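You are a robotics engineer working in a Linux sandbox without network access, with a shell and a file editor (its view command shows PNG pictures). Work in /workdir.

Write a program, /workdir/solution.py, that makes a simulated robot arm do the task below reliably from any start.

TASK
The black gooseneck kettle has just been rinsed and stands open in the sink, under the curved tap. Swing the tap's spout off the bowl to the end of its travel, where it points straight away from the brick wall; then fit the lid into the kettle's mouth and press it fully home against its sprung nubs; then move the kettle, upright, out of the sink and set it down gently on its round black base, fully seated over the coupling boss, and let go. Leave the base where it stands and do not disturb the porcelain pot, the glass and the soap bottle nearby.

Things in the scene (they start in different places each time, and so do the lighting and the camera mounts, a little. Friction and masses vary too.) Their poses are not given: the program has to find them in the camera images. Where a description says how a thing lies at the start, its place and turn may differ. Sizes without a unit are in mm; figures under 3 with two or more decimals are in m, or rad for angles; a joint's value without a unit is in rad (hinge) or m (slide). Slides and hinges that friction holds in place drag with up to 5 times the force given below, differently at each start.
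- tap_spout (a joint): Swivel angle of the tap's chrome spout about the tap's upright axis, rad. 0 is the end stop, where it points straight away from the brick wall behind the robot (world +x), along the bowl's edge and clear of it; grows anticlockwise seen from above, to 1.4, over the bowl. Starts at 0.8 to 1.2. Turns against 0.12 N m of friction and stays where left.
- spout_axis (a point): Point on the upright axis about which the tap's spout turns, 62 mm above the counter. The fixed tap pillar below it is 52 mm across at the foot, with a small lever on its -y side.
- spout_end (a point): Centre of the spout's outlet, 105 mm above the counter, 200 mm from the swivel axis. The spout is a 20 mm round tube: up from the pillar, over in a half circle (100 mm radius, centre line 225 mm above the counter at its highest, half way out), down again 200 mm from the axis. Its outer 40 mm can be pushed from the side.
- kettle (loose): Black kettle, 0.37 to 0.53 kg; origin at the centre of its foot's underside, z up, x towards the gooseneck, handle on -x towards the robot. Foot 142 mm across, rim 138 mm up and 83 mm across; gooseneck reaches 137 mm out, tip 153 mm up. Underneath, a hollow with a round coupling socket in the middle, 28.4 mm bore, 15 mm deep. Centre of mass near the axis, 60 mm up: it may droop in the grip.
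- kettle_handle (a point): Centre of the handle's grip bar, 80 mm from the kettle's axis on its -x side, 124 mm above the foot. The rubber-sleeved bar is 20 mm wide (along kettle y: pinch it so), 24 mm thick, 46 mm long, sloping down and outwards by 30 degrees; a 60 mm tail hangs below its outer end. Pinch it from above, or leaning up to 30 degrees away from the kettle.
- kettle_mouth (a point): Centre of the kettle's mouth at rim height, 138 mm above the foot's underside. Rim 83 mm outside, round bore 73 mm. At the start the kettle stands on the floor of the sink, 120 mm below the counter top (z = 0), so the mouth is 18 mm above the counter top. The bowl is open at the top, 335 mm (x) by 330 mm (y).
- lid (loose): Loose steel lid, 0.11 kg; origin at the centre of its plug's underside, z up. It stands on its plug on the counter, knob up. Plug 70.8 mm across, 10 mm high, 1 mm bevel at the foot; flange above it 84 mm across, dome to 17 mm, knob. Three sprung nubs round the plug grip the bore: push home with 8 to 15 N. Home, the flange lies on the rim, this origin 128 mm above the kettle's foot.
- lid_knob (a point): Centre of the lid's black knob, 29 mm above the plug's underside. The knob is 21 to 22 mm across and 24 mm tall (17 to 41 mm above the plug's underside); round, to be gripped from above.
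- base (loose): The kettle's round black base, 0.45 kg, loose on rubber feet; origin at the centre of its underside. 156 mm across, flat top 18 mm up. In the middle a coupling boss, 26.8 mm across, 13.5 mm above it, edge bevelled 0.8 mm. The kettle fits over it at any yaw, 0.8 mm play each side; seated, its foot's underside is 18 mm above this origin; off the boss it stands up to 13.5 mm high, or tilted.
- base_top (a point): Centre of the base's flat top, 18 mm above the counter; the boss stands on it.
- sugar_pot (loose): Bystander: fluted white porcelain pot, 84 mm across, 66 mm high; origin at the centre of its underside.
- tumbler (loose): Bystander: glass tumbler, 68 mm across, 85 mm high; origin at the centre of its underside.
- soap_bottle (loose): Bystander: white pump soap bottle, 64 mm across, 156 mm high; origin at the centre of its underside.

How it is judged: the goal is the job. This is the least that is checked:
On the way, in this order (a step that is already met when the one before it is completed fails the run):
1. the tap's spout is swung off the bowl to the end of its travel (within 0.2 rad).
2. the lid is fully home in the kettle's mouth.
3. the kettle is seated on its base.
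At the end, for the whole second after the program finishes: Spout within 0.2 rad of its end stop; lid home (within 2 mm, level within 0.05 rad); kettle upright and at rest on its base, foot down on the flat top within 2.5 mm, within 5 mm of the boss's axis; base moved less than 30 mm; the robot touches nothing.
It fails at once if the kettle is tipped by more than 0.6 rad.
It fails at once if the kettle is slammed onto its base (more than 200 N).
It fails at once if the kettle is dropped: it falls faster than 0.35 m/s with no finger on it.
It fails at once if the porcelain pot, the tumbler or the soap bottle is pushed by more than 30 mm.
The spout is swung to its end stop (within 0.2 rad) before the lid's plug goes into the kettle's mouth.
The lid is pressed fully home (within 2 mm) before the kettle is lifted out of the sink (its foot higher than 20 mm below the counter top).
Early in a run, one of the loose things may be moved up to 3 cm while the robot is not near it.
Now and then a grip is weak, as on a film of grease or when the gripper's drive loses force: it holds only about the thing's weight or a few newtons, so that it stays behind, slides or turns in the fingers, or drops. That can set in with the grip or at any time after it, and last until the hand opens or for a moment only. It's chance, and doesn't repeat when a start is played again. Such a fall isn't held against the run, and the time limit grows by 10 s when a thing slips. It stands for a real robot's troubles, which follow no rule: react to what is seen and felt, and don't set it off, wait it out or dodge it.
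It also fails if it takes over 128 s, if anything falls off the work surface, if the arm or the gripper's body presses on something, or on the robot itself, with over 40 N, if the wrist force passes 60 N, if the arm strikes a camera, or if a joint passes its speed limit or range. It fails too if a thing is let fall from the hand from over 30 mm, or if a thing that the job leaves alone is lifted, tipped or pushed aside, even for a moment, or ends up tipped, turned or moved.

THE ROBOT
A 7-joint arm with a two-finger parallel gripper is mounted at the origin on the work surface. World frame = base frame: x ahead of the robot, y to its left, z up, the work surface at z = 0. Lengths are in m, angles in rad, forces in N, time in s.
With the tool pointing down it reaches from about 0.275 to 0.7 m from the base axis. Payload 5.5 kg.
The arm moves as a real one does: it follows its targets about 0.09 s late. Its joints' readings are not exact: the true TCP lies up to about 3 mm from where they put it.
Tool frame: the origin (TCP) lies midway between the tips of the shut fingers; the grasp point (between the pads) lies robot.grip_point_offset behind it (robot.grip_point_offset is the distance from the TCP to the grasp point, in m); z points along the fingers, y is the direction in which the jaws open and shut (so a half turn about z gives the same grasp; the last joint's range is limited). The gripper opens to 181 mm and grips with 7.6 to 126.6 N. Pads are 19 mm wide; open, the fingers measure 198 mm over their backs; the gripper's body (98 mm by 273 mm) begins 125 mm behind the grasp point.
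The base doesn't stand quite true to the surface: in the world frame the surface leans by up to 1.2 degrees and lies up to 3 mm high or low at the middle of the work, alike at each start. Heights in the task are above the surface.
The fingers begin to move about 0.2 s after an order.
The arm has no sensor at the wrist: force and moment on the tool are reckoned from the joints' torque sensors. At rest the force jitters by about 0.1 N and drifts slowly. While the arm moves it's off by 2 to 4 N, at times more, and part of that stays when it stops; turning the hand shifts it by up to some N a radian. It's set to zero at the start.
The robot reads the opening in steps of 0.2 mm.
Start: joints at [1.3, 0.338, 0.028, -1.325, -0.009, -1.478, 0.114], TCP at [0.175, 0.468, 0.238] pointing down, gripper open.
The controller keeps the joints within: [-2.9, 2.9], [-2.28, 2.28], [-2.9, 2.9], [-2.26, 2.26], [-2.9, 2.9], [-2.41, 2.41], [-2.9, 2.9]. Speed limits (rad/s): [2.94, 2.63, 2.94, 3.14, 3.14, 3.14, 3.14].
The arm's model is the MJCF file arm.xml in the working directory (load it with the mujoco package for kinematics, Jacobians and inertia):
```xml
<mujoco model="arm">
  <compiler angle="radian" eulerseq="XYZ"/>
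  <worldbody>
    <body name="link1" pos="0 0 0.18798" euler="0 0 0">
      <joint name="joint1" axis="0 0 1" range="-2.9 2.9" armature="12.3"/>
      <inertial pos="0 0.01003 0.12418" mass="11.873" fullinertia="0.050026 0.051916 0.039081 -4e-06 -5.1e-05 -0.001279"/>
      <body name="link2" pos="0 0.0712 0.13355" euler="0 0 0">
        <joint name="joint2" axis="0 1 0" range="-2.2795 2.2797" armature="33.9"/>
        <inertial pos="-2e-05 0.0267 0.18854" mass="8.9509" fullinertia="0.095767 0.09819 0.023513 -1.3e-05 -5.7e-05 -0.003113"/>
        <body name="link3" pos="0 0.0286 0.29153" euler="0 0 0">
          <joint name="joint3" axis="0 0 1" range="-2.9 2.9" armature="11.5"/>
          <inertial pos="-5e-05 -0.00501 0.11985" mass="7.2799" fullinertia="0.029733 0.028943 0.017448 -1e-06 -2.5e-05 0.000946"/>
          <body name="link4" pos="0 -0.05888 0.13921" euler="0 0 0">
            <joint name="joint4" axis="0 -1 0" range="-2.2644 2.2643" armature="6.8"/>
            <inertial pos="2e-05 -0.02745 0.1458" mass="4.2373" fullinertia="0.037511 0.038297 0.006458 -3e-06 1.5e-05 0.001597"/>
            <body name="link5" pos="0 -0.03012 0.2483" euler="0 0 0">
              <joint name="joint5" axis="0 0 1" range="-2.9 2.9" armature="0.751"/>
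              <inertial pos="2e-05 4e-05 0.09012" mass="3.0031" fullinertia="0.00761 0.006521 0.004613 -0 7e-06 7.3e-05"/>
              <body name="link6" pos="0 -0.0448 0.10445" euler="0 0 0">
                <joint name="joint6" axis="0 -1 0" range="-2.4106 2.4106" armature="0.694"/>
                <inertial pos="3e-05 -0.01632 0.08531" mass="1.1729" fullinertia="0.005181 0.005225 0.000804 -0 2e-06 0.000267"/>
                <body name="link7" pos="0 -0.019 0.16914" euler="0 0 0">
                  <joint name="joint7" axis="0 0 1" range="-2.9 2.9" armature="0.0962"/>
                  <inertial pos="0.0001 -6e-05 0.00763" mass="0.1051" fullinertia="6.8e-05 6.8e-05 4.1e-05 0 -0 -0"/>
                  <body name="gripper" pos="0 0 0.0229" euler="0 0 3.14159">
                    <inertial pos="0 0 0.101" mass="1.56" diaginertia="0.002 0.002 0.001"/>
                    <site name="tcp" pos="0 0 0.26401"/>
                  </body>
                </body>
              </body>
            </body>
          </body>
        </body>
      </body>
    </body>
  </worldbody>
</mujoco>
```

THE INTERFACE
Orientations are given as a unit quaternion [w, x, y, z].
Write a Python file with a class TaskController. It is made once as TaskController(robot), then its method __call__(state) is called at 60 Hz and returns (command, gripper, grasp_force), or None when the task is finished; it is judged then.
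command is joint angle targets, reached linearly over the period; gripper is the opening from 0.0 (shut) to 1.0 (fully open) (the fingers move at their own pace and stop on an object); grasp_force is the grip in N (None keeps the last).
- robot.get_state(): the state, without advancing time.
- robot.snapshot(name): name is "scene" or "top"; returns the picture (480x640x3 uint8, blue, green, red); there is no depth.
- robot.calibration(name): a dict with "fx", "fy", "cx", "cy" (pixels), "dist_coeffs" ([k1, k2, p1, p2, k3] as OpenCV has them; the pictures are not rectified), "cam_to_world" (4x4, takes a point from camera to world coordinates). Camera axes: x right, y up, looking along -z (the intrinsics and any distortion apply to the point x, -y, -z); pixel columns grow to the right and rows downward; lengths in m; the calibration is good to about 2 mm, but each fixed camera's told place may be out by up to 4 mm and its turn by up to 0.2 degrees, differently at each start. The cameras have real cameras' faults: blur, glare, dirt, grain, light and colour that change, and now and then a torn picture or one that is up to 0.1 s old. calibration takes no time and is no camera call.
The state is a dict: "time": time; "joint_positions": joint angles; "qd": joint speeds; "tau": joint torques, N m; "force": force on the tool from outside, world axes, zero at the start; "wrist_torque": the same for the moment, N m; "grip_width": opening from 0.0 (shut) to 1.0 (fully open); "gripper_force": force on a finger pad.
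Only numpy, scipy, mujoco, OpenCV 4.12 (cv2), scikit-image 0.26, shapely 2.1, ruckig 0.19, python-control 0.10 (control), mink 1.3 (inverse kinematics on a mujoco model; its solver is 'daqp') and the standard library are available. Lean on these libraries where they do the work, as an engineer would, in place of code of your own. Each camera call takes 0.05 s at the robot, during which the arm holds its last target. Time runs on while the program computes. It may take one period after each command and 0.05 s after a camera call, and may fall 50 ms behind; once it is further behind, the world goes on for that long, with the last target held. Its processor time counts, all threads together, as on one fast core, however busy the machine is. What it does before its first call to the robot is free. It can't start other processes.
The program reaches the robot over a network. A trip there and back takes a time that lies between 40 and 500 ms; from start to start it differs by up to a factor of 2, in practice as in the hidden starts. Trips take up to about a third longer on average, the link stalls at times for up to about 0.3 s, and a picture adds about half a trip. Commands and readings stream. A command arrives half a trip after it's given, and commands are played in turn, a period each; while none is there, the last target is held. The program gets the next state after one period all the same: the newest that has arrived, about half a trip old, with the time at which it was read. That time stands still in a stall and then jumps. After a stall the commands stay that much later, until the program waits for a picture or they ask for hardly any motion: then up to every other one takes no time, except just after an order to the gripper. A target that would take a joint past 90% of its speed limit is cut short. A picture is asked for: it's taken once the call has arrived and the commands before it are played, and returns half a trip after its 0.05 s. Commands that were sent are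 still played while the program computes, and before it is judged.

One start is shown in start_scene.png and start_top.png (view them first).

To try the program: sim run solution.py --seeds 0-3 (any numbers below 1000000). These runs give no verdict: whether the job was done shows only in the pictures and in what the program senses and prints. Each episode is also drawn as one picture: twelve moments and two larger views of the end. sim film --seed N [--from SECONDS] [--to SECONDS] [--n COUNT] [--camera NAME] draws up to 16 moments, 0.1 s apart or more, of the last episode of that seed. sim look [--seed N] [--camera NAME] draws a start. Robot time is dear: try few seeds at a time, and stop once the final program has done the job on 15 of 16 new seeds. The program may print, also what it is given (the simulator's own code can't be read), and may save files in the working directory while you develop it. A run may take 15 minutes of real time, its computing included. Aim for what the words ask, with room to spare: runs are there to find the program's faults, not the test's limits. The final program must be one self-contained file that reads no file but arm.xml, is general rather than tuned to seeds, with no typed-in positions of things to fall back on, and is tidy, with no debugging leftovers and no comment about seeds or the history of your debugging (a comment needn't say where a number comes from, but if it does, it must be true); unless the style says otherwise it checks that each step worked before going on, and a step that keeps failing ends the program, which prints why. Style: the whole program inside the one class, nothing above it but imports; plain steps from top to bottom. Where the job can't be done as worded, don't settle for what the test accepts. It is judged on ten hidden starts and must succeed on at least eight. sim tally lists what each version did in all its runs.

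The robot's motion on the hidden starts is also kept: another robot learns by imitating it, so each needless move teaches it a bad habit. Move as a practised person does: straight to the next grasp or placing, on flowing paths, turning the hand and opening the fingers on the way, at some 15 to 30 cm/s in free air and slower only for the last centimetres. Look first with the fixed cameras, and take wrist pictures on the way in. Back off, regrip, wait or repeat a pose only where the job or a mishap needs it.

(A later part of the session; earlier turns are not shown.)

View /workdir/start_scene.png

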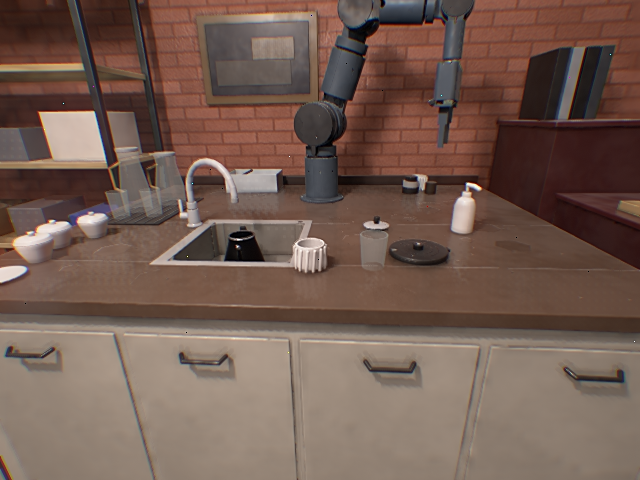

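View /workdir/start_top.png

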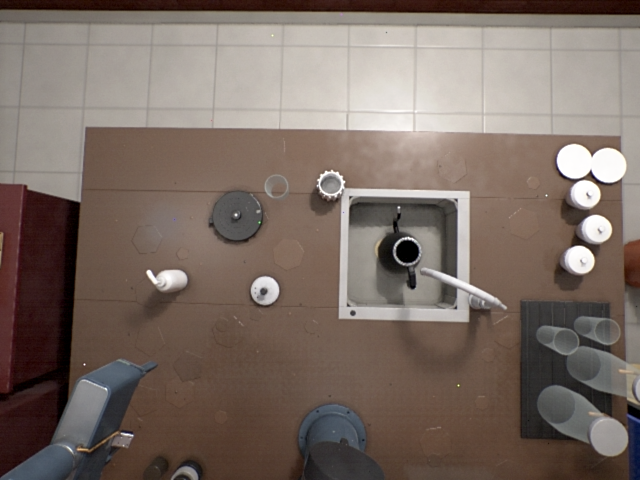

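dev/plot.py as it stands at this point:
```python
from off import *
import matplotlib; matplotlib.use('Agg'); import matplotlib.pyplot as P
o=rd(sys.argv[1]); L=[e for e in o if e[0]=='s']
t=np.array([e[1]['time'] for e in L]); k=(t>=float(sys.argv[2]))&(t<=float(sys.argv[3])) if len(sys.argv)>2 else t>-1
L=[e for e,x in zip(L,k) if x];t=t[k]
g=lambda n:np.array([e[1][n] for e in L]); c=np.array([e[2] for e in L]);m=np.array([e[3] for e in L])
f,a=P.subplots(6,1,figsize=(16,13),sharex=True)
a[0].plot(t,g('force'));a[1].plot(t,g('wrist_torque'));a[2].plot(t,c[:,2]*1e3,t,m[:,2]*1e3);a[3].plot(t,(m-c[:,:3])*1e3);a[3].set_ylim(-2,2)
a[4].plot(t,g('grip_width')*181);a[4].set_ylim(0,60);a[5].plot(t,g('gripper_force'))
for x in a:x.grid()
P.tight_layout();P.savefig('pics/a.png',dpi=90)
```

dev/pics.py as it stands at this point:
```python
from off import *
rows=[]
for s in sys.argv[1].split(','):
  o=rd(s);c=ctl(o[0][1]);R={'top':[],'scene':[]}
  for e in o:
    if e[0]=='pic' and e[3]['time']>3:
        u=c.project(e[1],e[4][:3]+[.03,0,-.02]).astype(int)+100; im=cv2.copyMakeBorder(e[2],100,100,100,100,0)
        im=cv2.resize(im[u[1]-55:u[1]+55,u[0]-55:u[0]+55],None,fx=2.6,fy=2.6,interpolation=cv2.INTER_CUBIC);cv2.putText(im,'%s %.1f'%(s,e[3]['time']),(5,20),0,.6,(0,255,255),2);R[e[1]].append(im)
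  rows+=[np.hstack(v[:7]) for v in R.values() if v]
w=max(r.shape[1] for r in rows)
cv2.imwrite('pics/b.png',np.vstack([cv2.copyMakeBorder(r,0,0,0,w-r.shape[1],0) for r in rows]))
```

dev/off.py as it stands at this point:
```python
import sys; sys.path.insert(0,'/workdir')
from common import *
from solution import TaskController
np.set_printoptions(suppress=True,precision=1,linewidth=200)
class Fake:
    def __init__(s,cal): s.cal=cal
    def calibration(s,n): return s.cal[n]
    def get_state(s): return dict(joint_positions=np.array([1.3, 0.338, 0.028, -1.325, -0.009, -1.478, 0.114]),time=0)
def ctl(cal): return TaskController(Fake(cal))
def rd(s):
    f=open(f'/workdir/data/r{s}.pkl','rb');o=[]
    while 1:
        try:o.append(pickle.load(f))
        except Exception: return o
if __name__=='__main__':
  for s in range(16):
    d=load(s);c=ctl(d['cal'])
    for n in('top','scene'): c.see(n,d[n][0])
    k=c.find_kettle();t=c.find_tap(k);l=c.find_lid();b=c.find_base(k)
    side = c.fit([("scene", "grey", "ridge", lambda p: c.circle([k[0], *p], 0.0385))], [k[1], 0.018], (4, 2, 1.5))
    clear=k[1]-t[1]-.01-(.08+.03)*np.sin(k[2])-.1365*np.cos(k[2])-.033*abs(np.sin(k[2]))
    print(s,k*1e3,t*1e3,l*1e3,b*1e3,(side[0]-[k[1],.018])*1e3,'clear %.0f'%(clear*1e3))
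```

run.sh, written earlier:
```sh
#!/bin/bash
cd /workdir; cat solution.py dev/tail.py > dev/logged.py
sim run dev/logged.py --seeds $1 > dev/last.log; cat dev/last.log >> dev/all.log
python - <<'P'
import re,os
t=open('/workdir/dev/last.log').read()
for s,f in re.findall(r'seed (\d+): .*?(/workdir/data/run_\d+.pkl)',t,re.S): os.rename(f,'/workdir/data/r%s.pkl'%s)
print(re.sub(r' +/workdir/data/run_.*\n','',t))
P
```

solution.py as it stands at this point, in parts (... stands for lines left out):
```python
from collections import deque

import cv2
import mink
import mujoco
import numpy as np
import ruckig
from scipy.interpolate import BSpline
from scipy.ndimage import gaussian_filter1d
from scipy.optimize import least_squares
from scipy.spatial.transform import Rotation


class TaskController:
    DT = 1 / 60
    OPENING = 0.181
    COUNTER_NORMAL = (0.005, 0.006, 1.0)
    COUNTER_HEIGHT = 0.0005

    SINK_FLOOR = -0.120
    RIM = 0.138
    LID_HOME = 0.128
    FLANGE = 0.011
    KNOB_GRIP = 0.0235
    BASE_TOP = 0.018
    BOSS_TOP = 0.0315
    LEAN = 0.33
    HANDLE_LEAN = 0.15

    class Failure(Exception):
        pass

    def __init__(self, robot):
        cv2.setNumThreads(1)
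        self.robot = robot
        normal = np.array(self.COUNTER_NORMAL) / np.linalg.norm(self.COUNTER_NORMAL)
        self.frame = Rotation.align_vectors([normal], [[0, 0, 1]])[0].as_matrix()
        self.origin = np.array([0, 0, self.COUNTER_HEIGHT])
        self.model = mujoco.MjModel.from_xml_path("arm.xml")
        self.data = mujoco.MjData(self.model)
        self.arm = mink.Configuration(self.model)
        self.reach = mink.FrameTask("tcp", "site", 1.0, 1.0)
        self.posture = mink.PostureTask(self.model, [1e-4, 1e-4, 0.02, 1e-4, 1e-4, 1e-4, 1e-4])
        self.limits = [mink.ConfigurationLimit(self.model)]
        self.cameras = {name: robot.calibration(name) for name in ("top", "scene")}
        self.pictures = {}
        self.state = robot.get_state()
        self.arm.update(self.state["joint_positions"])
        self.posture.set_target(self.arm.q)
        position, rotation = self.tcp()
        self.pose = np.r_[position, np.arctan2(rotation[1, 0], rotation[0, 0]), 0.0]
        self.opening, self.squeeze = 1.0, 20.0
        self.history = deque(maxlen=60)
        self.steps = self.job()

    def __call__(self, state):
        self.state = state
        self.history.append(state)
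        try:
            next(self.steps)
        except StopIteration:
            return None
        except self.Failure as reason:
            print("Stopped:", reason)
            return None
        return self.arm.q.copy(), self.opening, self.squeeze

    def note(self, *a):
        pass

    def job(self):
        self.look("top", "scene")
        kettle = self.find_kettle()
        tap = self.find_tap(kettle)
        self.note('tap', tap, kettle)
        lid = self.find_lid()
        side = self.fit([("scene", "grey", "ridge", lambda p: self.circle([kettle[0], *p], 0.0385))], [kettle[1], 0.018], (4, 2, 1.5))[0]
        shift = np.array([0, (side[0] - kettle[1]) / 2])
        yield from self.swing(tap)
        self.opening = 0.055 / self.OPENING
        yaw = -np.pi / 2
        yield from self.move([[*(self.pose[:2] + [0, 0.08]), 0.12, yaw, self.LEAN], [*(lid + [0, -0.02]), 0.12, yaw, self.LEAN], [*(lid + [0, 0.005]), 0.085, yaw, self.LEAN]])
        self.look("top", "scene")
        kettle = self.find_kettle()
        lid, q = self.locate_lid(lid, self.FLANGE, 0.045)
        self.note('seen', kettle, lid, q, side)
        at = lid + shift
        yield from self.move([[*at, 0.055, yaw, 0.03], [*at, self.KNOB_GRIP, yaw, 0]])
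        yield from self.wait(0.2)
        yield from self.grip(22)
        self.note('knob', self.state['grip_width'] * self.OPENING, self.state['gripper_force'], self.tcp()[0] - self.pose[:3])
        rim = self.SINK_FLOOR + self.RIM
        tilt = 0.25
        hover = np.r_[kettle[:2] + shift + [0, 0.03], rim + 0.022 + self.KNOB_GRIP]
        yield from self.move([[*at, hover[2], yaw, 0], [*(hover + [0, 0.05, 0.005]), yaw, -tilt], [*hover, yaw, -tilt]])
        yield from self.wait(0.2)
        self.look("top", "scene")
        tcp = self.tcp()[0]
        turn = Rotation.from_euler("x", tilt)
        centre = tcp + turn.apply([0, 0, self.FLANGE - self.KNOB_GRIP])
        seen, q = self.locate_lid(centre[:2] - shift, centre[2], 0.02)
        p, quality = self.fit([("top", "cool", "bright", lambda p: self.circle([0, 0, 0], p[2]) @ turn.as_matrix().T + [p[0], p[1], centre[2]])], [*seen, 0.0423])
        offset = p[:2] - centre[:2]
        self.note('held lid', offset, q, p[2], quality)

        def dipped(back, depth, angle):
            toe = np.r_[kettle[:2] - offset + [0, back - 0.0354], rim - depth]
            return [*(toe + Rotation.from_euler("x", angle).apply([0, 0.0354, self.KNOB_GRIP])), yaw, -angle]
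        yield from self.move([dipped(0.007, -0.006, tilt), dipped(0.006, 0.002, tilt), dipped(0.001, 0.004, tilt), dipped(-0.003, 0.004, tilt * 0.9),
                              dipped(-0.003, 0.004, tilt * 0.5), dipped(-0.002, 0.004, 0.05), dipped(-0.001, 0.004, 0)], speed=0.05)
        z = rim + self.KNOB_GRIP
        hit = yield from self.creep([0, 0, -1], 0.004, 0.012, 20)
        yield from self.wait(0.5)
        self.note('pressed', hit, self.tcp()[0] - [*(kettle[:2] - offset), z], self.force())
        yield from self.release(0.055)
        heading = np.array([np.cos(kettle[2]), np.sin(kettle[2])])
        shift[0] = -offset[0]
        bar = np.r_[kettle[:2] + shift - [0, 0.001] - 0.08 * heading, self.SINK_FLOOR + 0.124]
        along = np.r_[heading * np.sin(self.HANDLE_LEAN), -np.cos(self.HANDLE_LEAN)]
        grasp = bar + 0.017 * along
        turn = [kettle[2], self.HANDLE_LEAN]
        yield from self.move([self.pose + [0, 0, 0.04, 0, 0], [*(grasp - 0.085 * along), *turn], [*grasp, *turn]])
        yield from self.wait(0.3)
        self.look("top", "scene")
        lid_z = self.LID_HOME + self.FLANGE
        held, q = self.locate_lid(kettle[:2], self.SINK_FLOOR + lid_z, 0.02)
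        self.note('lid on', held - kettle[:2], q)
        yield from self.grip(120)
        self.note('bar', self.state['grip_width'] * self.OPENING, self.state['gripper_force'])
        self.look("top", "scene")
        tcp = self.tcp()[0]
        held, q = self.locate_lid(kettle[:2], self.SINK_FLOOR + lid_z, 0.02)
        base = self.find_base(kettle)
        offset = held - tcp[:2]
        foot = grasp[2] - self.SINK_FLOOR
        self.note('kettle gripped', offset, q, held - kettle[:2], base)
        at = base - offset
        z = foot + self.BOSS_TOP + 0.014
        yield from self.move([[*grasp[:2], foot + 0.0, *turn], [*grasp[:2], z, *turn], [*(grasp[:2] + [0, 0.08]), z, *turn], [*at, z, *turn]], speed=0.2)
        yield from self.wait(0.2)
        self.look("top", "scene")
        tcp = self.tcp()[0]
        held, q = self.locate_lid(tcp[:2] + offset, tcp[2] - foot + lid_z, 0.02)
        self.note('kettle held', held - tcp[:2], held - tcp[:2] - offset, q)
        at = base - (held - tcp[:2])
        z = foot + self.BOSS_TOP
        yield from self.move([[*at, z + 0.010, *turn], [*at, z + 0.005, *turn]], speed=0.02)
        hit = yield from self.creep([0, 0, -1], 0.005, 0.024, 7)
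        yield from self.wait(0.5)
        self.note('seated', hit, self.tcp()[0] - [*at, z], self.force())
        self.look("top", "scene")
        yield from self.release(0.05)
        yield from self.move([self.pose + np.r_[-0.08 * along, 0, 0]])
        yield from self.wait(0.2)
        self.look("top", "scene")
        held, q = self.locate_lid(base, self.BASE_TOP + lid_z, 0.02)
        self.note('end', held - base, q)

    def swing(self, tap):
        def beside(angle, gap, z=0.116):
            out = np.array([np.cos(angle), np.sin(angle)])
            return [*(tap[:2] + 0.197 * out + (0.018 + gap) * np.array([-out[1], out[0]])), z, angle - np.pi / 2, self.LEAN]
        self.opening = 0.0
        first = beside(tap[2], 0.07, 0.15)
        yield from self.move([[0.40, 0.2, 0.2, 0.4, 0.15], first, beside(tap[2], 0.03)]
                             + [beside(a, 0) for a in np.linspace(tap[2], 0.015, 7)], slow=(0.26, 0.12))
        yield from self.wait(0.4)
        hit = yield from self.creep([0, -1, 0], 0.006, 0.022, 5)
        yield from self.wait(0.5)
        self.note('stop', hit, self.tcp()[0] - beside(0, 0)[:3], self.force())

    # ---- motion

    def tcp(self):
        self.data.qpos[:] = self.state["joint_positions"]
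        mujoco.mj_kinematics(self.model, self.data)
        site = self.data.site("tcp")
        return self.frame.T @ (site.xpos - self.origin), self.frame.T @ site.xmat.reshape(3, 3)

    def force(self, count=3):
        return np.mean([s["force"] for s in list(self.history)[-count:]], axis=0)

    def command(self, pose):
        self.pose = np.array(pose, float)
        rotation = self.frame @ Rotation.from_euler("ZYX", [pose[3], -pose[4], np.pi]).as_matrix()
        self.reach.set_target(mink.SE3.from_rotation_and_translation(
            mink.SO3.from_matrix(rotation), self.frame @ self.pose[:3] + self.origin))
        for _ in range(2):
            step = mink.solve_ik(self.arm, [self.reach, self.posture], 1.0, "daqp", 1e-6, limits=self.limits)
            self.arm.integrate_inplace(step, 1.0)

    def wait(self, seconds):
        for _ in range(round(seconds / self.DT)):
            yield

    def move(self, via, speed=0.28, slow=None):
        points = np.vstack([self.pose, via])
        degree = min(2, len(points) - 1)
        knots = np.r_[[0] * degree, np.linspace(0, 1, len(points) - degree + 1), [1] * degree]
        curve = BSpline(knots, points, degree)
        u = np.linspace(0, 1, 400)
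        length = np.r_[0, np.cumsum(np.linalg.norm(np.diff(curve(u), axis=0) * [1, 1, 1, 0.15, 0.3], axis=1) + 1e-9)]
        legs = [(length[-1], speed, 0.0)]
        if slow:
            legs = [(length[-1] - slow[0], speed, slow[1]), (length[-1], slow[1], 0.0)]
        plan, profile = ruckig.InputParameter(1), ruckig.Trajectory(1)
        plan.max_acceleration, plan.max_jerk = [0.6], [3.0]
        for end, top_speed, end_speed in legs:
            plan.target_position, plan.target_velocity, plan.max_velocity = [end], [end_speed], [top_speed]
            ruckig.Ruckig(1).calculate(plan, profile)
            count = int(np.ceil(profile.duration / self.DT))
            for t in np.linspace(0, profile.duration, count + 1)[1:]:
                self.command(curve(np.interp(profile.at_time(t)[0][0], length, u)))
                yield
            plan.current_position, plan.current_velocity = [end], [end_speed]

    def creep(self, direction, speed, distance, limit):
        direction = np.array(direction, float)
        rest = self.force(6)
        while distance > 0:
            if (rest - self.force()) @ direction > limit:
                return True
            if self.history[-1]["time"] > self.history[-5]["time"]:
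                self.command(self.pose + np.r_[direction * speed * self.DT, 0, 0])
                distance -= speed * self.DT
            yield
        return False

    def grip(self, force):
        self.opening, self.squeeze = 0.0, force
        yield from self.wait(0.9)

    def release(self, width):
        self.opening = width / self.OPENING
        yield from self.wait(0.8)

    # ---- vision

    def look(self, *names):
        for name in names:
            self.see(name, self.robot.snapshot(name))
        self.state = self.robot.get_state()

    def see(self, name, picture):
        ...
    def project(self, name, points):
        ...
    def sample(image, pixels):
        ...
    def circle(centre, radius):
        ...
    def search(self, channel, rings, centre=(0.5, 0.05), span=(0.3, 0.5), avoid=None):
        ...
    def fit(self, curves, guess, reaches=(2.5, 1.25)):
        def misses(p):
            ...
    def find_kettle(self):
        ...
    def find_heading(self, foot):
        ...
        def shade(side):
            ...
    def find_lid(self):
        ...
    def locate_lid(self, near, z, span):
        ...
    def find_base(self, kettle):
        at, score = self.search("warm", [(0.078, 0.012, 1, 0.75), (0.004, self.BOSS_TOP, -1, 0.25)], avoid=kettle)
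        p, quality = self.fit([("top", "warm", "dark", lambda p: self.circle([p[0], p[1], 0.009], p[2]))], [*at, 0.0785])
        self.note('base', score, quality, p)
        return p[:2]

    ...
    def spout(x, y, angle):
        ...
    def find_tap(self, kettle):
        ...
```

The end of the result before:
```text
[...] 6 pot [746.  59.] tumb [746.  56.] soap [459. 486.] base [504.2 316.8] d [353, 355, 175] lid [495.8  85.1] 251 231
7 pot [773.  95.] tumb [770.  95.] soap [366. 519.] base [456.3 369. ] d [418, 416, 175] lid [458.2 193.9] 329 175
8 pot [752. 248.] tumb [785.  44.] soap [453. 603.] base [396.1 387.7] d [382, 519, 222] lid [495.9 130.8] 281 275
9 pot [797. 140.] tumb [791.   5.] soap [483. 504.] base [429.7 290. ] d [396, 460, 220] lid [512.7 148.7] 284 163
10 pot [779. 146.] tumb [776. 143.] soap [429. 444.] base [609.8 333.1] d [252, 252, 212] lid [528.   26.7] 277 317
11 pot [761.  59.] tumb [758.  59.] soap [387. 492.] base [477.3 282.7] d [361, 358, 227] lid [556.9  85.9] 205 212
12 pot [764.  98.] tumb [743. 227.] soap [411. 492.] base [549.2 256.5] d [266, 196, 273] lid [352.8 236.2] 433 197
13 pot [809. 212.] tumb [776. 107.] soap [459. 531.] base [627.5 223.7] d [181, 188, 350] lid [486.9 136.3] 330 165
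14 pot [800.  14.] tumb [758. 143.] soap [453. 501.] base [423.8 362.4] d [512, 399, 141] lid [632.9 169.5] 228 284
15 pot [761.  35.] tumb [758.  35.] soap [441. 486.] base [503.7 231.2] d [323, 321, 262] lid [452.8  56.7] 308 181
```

```bash
cd /workdir; cp solution.py dev/v2.py; python - <<'E'
s=open('solution.py').read()
head='''from collections import deque

import cv2
import mink
import mujoco
import numpy as np
import ruckig
from scipy.interpolate import BSpline
from scipy.ndimage import gaussian_filter1d
from scipy.optimize import least_squares
from scipy.spatial.transform import Rotation


class TaskController:
    DT = 1 / 60
    TRIES = 4
    OPENING = 0.181
    COUNTER_NORMAL = (0.005, 0.006, 1.0)
    COUNTER_HEIGHT = 0.0005

    SINK_FLOOR = -0.120
    RIM = 0.138
    LID_HOME = 0.128
    FLANGE = 0.011
    PLUG_RADIUS = 0.0354
    BASE_TOP = 0.018
    BOSS_TOP = 0.0315

    KNOB_GRIP = 0.0235
    BAR_GRIP = 0.107
    SIDEWAYS = -np.pi / 2
    LEAN = 0.33
    LID_TILT = 0.25
    HANDLE_LEAN = 0.15

    class Mishap(Exception):
        pass

    class Failure(Exception):
        pass

'''
init=s[s.index("    def __init__"):s.index("    def job(self)")].replace("except self.Failure as","except (self.Failure, self.Mishap) as").replace("        self.history = ","        self.holding = False\n        self.history = ")
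job='''    def job(self):
        self.survey()
        for _ in range(self.TRIES):
            yield from self.swing_spout()
            yield from self.approach_lid()
            self.tap[2] = self.find_spout_angle()
            self.note('spout', self.tap[2])
            if self.tap[2] < 0.12:
                break
        else:
            raise self.Failure("the spout does not reach its end stop")
        yield from self.pick_lid()
        yield from self.fit_lid()
        yield from self.reach_handle()
        self.check_lid()
        yield from self.carry_kettle()
        yield from self.seat_kettle()
        yield from self.withdraw()

    def survey(self):
        self.look("top", "scene")
        self.kettle = self.find_kettle()
        self.tap = self.find_tap(self.kettle)
        self.lid = self.find_lid()
        side, q = self.fit([("scene", "grey", "ridge", lambda p: self.circle([self.kettle[0], *p], 0.0385))], [self.kettle[1], 0.018], (4, 2, 1.5))
        self.shift = np.array([0, (side[0] - self.kettle[1]) / 2])
        self.side_rim = side[1]
        self.note('survey', self.kettle, self.tap, self.lid, self.shift, side[1], q)

    def swing_spout(self):
        def beside(angle, gap, z=0.116):
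            out = np.array([np.cos(angle), np.sin(angle)])
            return [*(self.tap[:2] + 0.197 * out + (0.016 + gap) * np.array([-out[1], out[0]])), z, angle + self.SIDEWAYS, self.LEAN]
        self.opening = 0.0
        start = self.tap[2]
        yield from self.move([beside(start, 0.08, 0.14), beside(start, 0.025)]
                             + [beside(a, 0) for a in np.linspace(start, 0.025, 7)], slow=(0.25 * start + 0.03, 0.14))
        hit = yield from self.creep([0, -1, 0], 0.022, 4.5, 0.006, 0.0035)
        self.note('stop', hit, self.tcp()[0] - beside(0, 0)[:3], self.force())

    def approach_lid(self):
        self.opening = 0.055 / self.OPENING
        hand = [self.SIDEWAYS, self.LEAN]
        yield from self.move([[*(self.pose[:2] + [0, 0.08]), 0.12, *hand], [*(self.lid + [0, -0.05]), 0.11, *hand], [*(self.lid + [0, 0.005]), 0.085, *hand]])
        self.look("top")

    def pick_lid(self):
        self.kettle = self.find_kettle()
        lid, q = self.locate_lid(self.lid, self.FLANGE, 0.045)
        self.note('lid', lid - self.lid, q, self.kettle)
        self.lid = lid
        at = lid + self.shift
        yield from self.move([[*at, 0.055, self.SIDEWAYS, 0.03], [*at, self.KNOB_GRIP, self.SIDEWAYS, 0]])
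        yield from self.grip(18, "knob")

    def fit_lid(self):
        rim, tilt, yaw, kettle = self.SINK_FLOOR + self.RIM, self.LID_TILT, self.SIDEWAYS, self.kettle
        hover = np.r_[kettle[:2] + self.shift + [0, 0.03], rim + 0.022 + self.KNOB_GRIP]
        yield from self.move([[*self.pose[:2], hover[2], yaw, 0], [*(hover + [0, 0.05, 0.005]), yaw, -tilt], [*hover, yaw, -tilt]])
        yield from self.wait(0.15)
        self.look("top")
        turn = Rotation.from_euler("x", tilt)
        centre = self.tcp()[0] + turn.apply([0, 0, self.FLANGE - self.KNOB_GRIP])
        seen, q = self.locate_lid(centre[:2] - self.shift, centre[2], 0.02)
        p, quality = self.fit([("top", "cool", "bright", lambda p: self.circle([0, 0, 0], p[2]) @ turn.as_matrix().T + [p[0], p[1], centre[2]])], [*seen, 0.0423])
        offset = p[:2] - centre[:2]
        self.note('held lid', offset, q, p[2], quality)

        def dipped(back, depth, angle):
            toe = np.r_[kettle[:2] - offset + [0, back - self.PLUG_RADIUS], rim - depth]
            return [*(toe + Rotation.from_euler("x", angle).apply([0, self.PLUG_RADIUS, self.KNOB_GRIP])), yaw, -angle]
        yield from self.move([dipped(0.008, -0.006, tilt), dipped(0.007, 0.001, tilt), dipped(0.002, 0.0035, tilt), dipped(-0.003, 0.004, tilt * 0.85),
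                              dipped(-0.003, 0.004, tilt * 0.5), dipped(-0.002, 0.0045, 0.05), dipped(-0.001, 0.005, 0)], speed=0.06)
        hit = yield from self.creep([0, 0, -1], 0.015, 19, 0.003, 0.0022)
        depth = rim + self.KNOB_GRIP - self.tcp()[0][2]
        self.note('pressed', hit, depth, self.force())
        if not hit or depth < 0.0065:
            raise self.Mishap("the lid did not go home")
        self.shift[0] = -offset[0]
        self.kettle[1] -= 0.001
        yield from self.release()

    def reach_handle(self):
        heading = np.array([np.cos(self.kettle[2]), np.sin(self.kettle[2])])
        grasp = np.r_[self.kettle[:2] + self.shift - 0.0775 * heading, self.SINK_FLOOR + self.BAR_GRIP]
        hand = [self.kettle[2], self.HANDLE_LEAN]
        above = grasp + np.r_[-0.012 * heading, 0.08]
        yield from self.move([self.pose + [0, 0, 0.04, 0, 0], [*above, *hand], [*grasp, *hand]])
        self.look("scene", "top")

    def check_lid(self):
        z = self.SINK_FLOOR + self.LID_HOME + self.FLANGE
        seen, q = self.locate_lid(self.kettle[:2], z, 0.02)
        side, q2 = self.fit([("scene", "cool", "bright", lambda p: self.circle([seen[0], *p], 0.0428))], [seen[1] + 2 * self.shift[1], self.side_rim + 0.002], (3, 2, 1.25))
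        self.note('lid on', seen - self.kettle[:2], q, side[1] - self.side_rim, q2)
        self.kettle[:2] = seen
        self.base = self.find_base(self.kettle)

    def carry_kettle(self):
        start = self.pose.copy()
        yield from self.grip(120, "handle")
        yaw = 0.15
        goal = self.base + self.shift - 0.0775 * np.array([np.cos(yaw), np.sin(yaw)])
        z = self.BAR_GRIP + self.BOSS_TOP + 0.014
        middle = [(start[0] + goal[0]) / 2 - 0.03, (start[1] + goal[1]) / 2, z + 0.01, (start[3] + yaw) / 2, start[4]]
        yield from self.move([[*start[:2], self.BAR_GRIP, *start[3:]], [*start[:2], z + 0.01, *start[3:]], middle, [*goal, z, yaw, start[4]]], speed=0.22)
        yield from self.wait(0.1)
        self.look("scene", "top")

    def seat_kettle(self):
        tcp = self.tcp()[0]
        z = tcp[2] - self.BAR_GRIP + self.LID_HOME + self.FLANGE
        seen, q = self.locate_lid(self.base, z, 0.03)
        side, q2 = self.fit([("scene", "cool", "bright", lambda p: self.circle([seen[0], *p], 0.043))], [seen[1] + 2 * self.shift[1], z + self.side_rim - 0.018], (3, 2, 1.25))
        self.note('kettle held', seen - self.base, q, side[1] - z - self.side_rim + 0.018, q2)
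        at = tcp[:2] + self.base - seen
        entry = self.BAR_GRIP + self.BOSS_TOP
        hand = self.pose[3:]
        yield from self.move([[*at, entry + 0.009, *hand], [*at, entry + 0.003, *hand]], speed=0.02)
        rest = self.force(30)
        hit = yield from self.creep([0, 0, -1], 0.024, 7, 0.007, 0.0035)
        self.note('landed', hit, self.tcp()[0] - [*at, entry], self.force() - rest)
        if self.tcp()[0][2] > entry - 0.009:
            yield from self.feel_for_boss(at, entry, rest)
        yield from self.release()

    def feel_for_boss(self, at, entry, rest):
        touch = self.tcp()[0][2]
        self.command([*at, touch - 0.0005, *self.pose[3:]])
        yield from self.wait(0.4)
        angle = 0.0
        while angle < 8 * np.pi:
            radius = 0.0014 * angle / (2 * np.pi) + 0.0005
            angle += 0.007 * self.DT / max(radius, 0.0015)
            load = (self.force() - rest)[2]
            z = self.pose[2] + np.clip((load - 9) * 0.0003, -0.003, 0.003) * self.DT
            self.command([*(at + radius * np.array([np.cos(angle), np.sin(angle)])), z, *self.pose[3:]])
            yield
            if self.tcp()[0][2] < touch - 0.002:
                break
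        else:
            raise self.Mishap("the kettle does not find the boss")
        found = self.tcp()[0]
        self.note('found', found - [*at, entry], angle)
        self.command([*found[:2], *self.pose[2:]])
        hit = yield from self.creep([0, 0, -1], 0.02, 9, 0.007, 0.0035, rest)
        self.note('landed again', hit, self.tcp()[0] - [*at, entry], self.force() - rest)

    def withdraw(self):
        heading = np.array([np.cos(self.pose[3]), np.sin(self.pose[3])])
        yield from self.move([self.pose + np.r_[-0.012 * heading, 0.08, 0, 0]])
        self.look("top")
        seen, q = self.locate_lid(self.base, self.BASE_TOP + self.LID_HOME + self.FLANGE, 0.04)
        self.note('end', seen - self.base, q)

'''
mot=s[s.index("    # ---- motion"):s.index("    def creep(")]
mot+='''    def creep(self, direction, distance, limit, speed, lead, rest=None):
        direction = np.array(direction, float)
        rest = self.force(30) if rest is None else rest
        for _ in range(round(3 * distance / speed / self.DT)):
            if (rest - self.force()) @ direction > limit:
                return True
            step = np.clip(lead - (self.pose[:3] - self.tcp()[0]) @ direction, 0.2 * speed * self.DT, speed * self.DT)
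            distance -= step
            if distance < 0:
                break
            self.command(self.pose + np.r_[direction * step, 0, 0])
            yield
        return False

    def width(self):
        return self.state["grip_width"] * self.OPENING

    def grip(self, force, what):
        self.opening, self.squeeze = 0.0, force
        for _ in range(round(2 / self.DT)):
            yield
            if self.state["gripper_force"] > 0.7 * force and self.width() < 0.026:
                break
        self.note(what, self.width(), self.state["gripper_force"], self.force())
        if not 0.016 < self.width() < 0.026:
            raise self.Mishap(f"the fingers missed the {what}")
        self.holding = True

    def release(self):
        self.holding = False
        self.opening = 0.055 / self.OPENING
        for _ in range(round(2 / self.DT)):
            yield
            if self.width() > 0.024:
                break

'''
vis=s[s.index("    # ---- vision"):]
vis=vis.replace('''        self.note('base', score, quality, p)
        return p[:2]
''','''        near, _ = self.search("grey", [(0.004, self.BOSS_TOP, -1, 1)], p[:2], (0.006, 0.006))
        pin, sharp = self.fit([("top", "grey", "bright", lambda p: self.circle([p[0], p[1], self.BOSS_TOP], p[2]))], [*near, 0.004], (1.25, 1, 1))
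        self.note('base', score, quality, p, pin, sharp)
        return pin[:2] if sharp > 0.7 and pin[2] < 0.0065 else p[:2]
''')
vis+='''
    def find_spout_angle(self):
        angles = np.arange(-0.1, 1.45, 0.01)
        image = cv2.GaussianBlur(self.pictures["top"]["cool"], (0, 0), 1)
        thin = cv2.morphologyEx(image, cv2.MORPH_TOPHAT, cv2.getStructuringElement(cv2.MORPH_ELLIPSE, (13, 13)))
        score = self.sample(cv2.GaussianBlur(np.tanh(thin / 30), (0, 0), 1.5), self.project("top", self.spout(*self.tap[:2], angles)[:, 10:])).mean(1)
        self.note('spoutq', score.max(), score[angles > 0.25].max())
        return angles[score.argmax()]
'''
open('solution.py','w').write(head+init+job+mot+vis)
E
dev/run.sh 0-3
```

```text
seed 0: ran (16.72 s, 0.24 s of it while the program computed)
  peaks (forces smoothed over 0.04 s; joint_speed as a share of its limit): {'wrist_N': 28.0, 'joint_speed': 0.27}
  printed:
    0.8 kettle 598.4 1000.
    0.8 tapq 844.6 846.2
    0.8 survey [ 533.8 -195.8   95. ] [ 421.3 -436.3 1074.1] [619.1  69.9] [ 0.  -0.5] 19.8 833.3
    8.0 stop True [-0.1  1.1  0.2] [ 1165.4 -4622.9  4648.7]
    11.0 spoutq 990.6 373.1
    11.0 spout -10.
    11.0 kettle 584.6 1000.
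    11.0 lid [-0.1 -0.2] [778.4 866.7  41.9] [ 533.8 -195.8   90. ]
    13.0 knob 20.6 18036. [  -971.1 -12991.9    794.5]
    Stopped: lid not seen
seed 1: stopped at 32.88 s: the force at the wrist passed 60 N (32.88 s, 0.3 s of it while the program computed)
  peaks (forces smoothed over 0.04 s; joint_speed as a share of its limit): {'wrist_N': 61.4, 'joint_speed': 0.68}
  printed:
    0.7 kettle 615.4 1000.
    0.7 tapq 783.4 519.2
    0.7 survey [ 580.4 -195.3  265. ] [ 413.4 -393.8  845. ] [582.1 135.9] [ 0.  -3.2] 12. 516.7
    7.8 stop True [-0.3 -0.5  0.1] [-4714.7 15386.   2024.8]
    10.9 spoutq 933. 354.8
    10.9 spout -0.
    10.9 kettle 613.6 1000.
    10.9 lid [-0.5  0.1] [885.4 883.3  42.3] [ 580.6 -195.2  265. ]
    12.8 knob 20.6 18199.8 [-6603.5  7596.5  3877.2]
    15.2 held lid [-1.6  3. ] [584.5 633.3  41.6] 42.4 833.3
    20.0 pressed True 9.7 [-15464.9   4527.4  21451. ]
    23.4 lid on [-0.6 -1.5] [656.9 733.3  42.5] 3.3 650.
    23.4 base 694.1 633.3 [421.3 298.8  78.1] [420.8 300.4   4.5] 1000.
    24.2 handle 19.1 120150.4 [-3641.7   -73.1   655.6]
    28.9 kettle held [-3.2 -0.1] [ 870.7 1000.    42. ] 2.5 483.3
    32.5 landed True [ -0.1  -0.3 -13. ] [-6677.3     4.6  7310.1]
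seed 2: stopped at 36.68 s: the force at the wrist passed 60 N (36.68 s, 0.33 s of it while the program computed)
  peaks (forces smoothed over 0.04 s; joint_speed as a share of its limit): {'wrist_N': 60.84, 'joint_speed': 0.57}
  printed:
    1.0 kettle 553.2 1000.
    1.0 tapq 885.4 615.4
    1.0 survey [ 528.7 -212.5 -235. ] [ 413.6 -430.6  844.7] [545.7  84.7] [0.  0.7] 20.4 916.7
    8.8 stop True [-0.4 -3.4  0.1] [-1670.2  5891.9   219.7]
    12.0 spoutq 997.1 322.9
    12.0 spout -20.
    12.0 kettle 528.1 1000.
    12.0 lid [-0.2  0.2] [813.4 866.7  42.3] [ 528.6 -212.5 -240. ]
    14.0 knob 20.6 18108.4 [-2070.1    63.5  -417.4]
    16.4 held lid [ 1.5 -2.5] [589.4 783.3  42.1] 42.9 816.7
    23.0 pressed True 9. [-13274.7  -1444.2  19772.9]
    26.6 lid on [-0.1 -0.5] [ 783.2 1000.    42.8] 3.3 616.7
    26.6 base 550.8 583.3 [499.6 283.3  79.7] [500.5 283.7   3.8] 1000.
    27.4 handle 19.1 120221.7 [-2607.7 -4371.1   -75.7]
    32.2 kettle held [-1.3  3.6] [ 813.6 1000.    42.6] -2.1 300.
    36.4 landed True [  0.1  -0.3 -13.7] [-5685.1 -1465.2  9461.6]
seed 3: stopped at 41.35 s: the force at the wrist passed 60 N (41.35 s, 0.29 s of it while the program computed)
  peaks (forces smoothed over 0.04 s; joint_speed as a share of its limit): {'wrist_N': 60.45, 'joint_speed': 0.65}
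  printed:
    0.7 kettle 586.9 916.7
    0.7 tapq 860. 653.8
    0.7 survey [ 549.2 -264.2  -25. ] [ 413.5 -433.4  815.2] [573.4   0.8] [0.  1.1] 16.6 650.
    8.3 stop True [-0.3 -3.4  0.2] [-178.  5550.7  855.4]
    11.0 spoutq 978. 457.8
    11.0 spout -40.
    11.0 kettle 570.7 900.
    11.0 lid [-0.6  0.2] [589.2 583.3  42.3] [ 549.1 -264.4  -20. ]
    12.8 knob 20.6 18011.2 [-4060.6 -3769.6  -923.6]
    15.0 held lid [ 0.5 -3. ] [677.4 633.3  42.5] 43. 850.
    28.9 pressed True 9.9 [-10862.4  -4769.6  16239.7]
    31.9 lid on [ 0.  -1.6] [753.8 900.   42.8] 3. 616.7
    31.9 base 706.7 616.7 [468.2 311.   79.1] [469.8 312.2   4.1] 1000.
    32.6 handle 19.1 120408. [-2317.4 -5242.9  -335. ]
    37.5 kettle held [-1.6  2.5] [ 843.2 1000.    42.9] -2.2 383.3
    41.0 landed True [ -0.2  -0.  -13.6] [-2731.4  1049.4  9375.6]
seed 0 drawn, picture: /workdir/pics/film_27_0.png
seed 1 drawn, picture: /workdir/pics/film_27_1.png
seed 2 drawn, picture: /workdir/pics/film_27_2.png
seed 3 drawn, picture: /workdir/pics/film_27_3.png
4 run
```

```bash
cd /workdir; python dev/plot.py 1 12 100; cp pics/a.png pics/c.png; python dev/plot.py 3 12 100; python dev/pics.py 0,1
```

View /workdir/pics/c.png

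View /workdir/pics/a.png

View /workdir/pics/b.png

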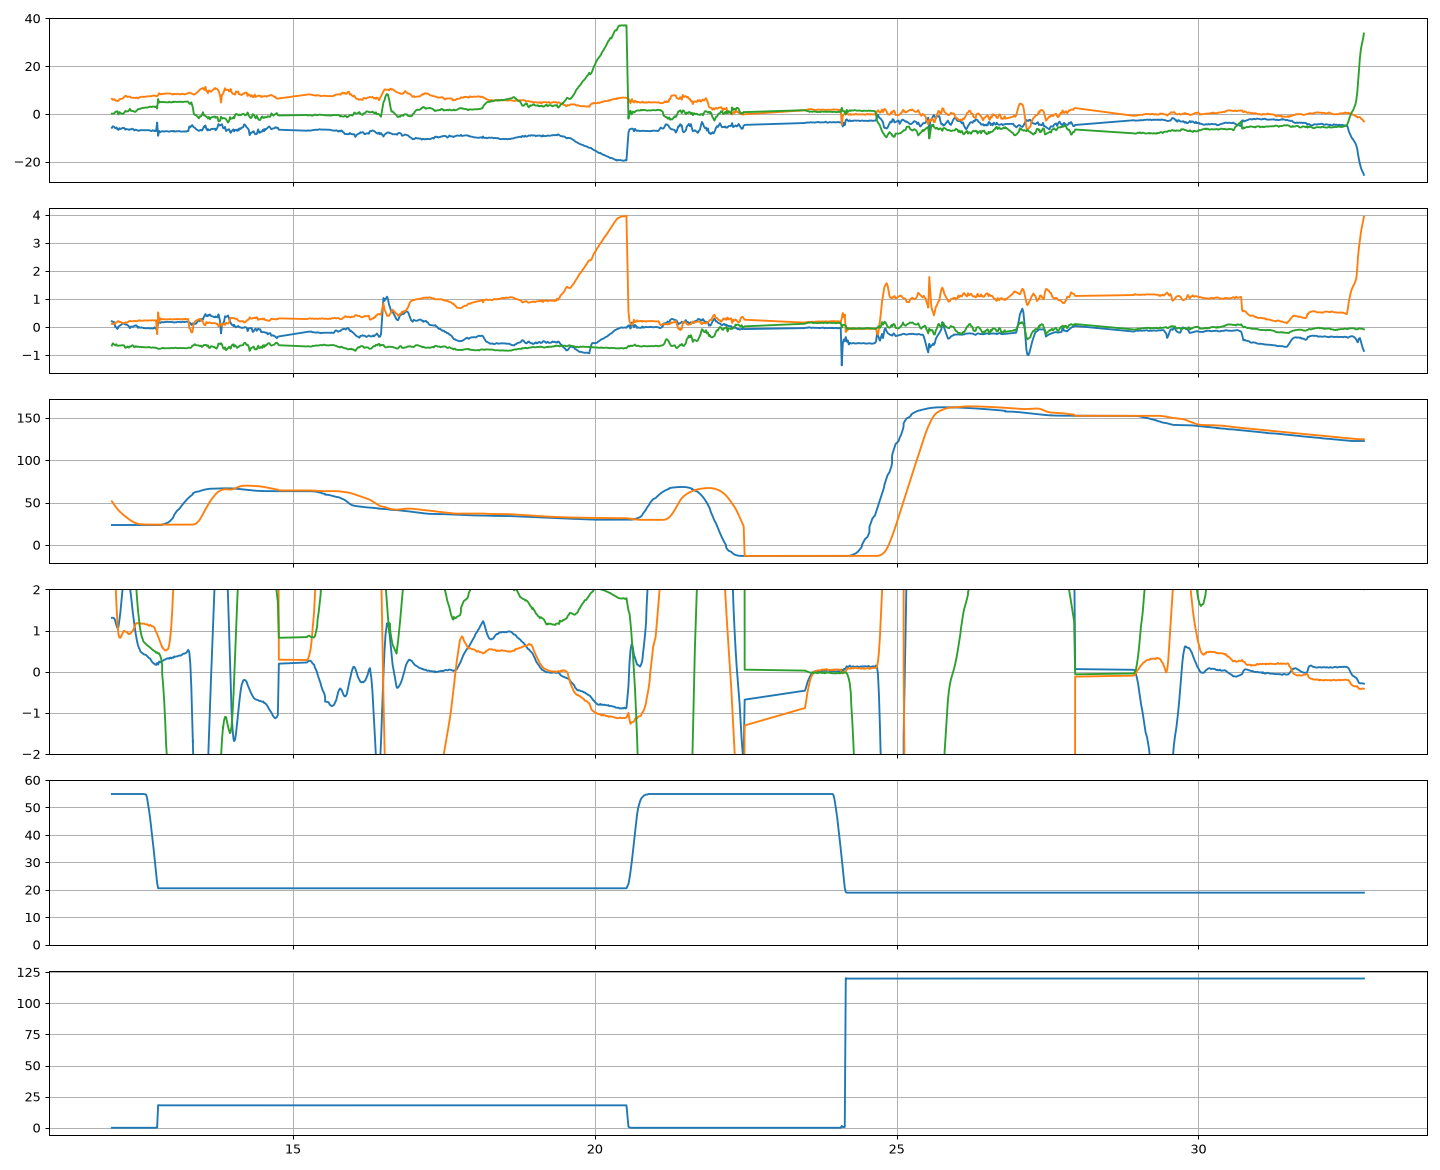

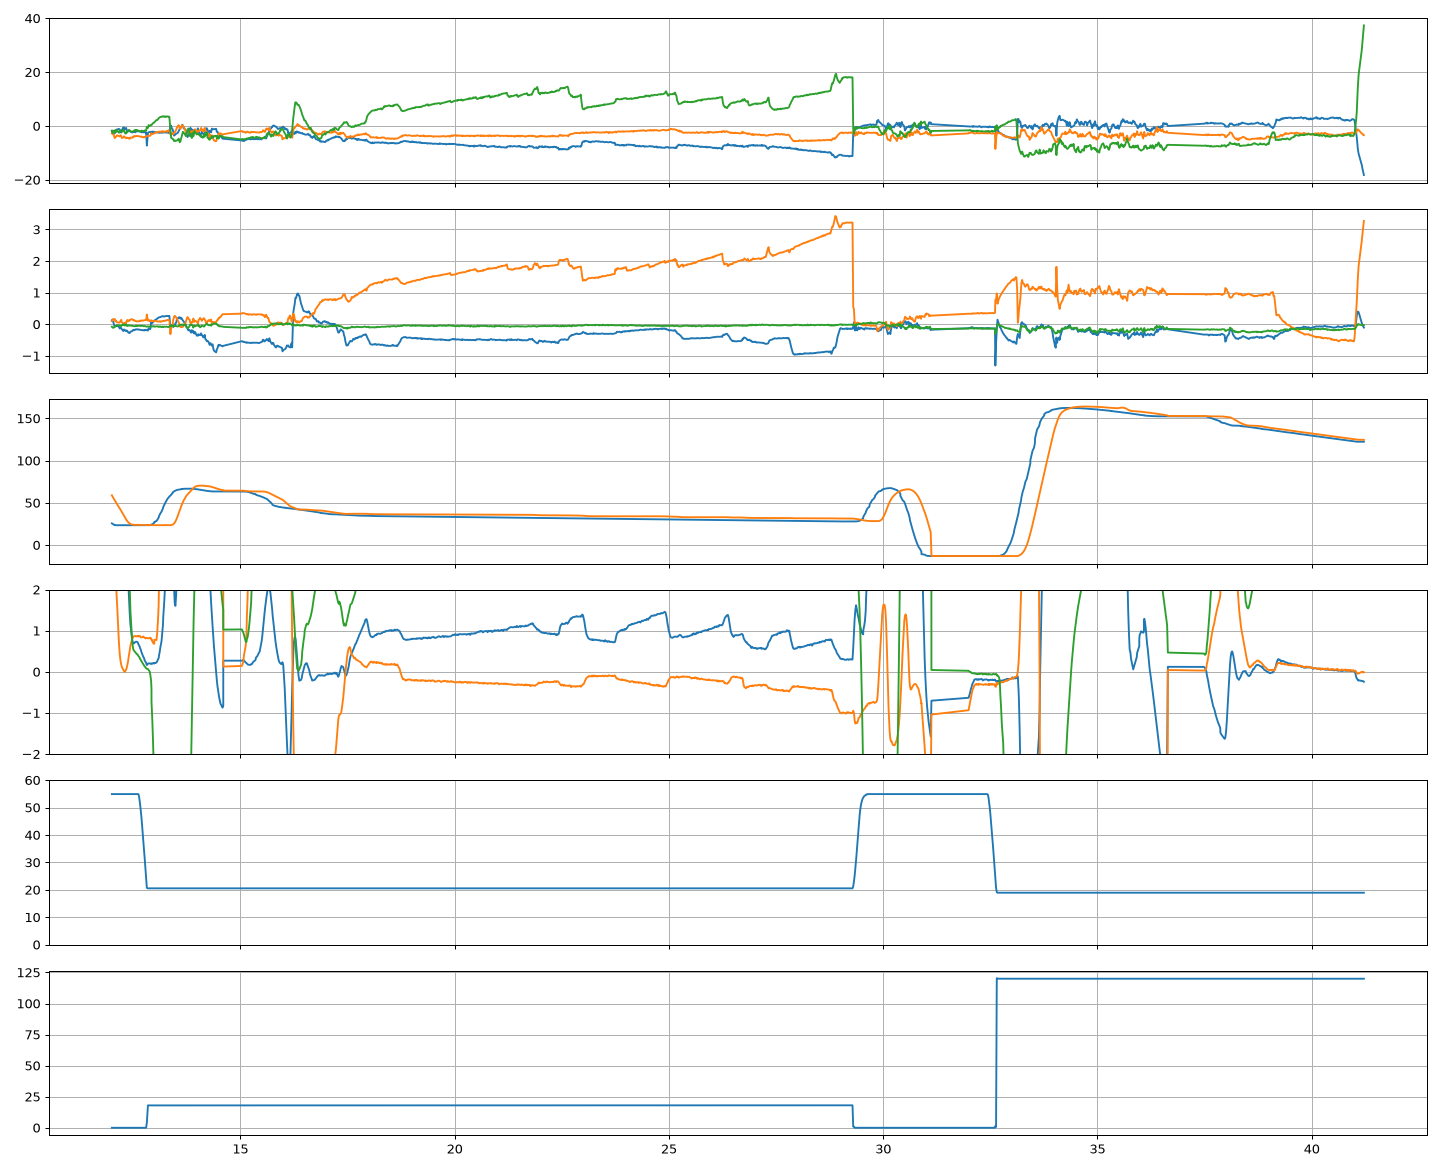

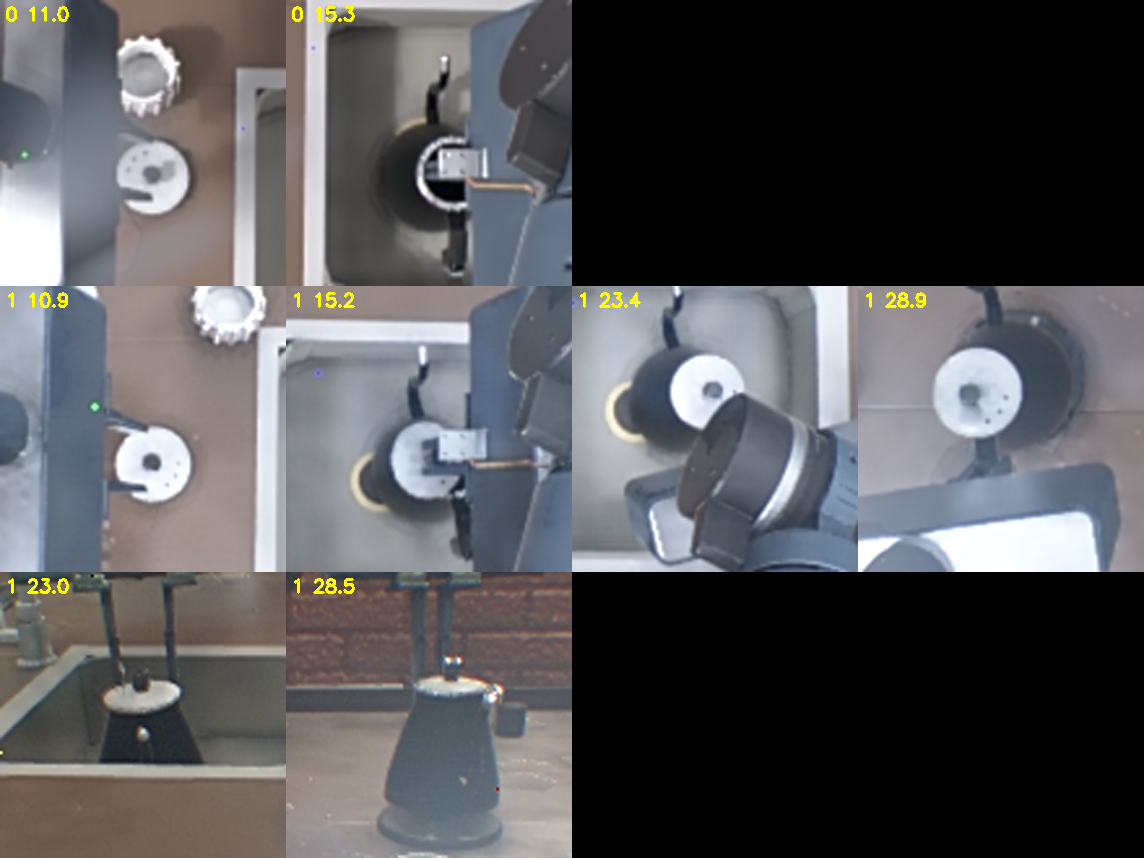

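```bash
cd /workdir; python dev/plot.py 0 5 100; python - <<'E'
import sys;sys.path.insert(0,'dev')
from off import *
P=[e for e in rd(0) if e[0]=='pic'];cv2.imwrite('pics/b.png',P[-1][2])
E
```

View /workdir/pics/a.png

View /workdir/pics/b.png

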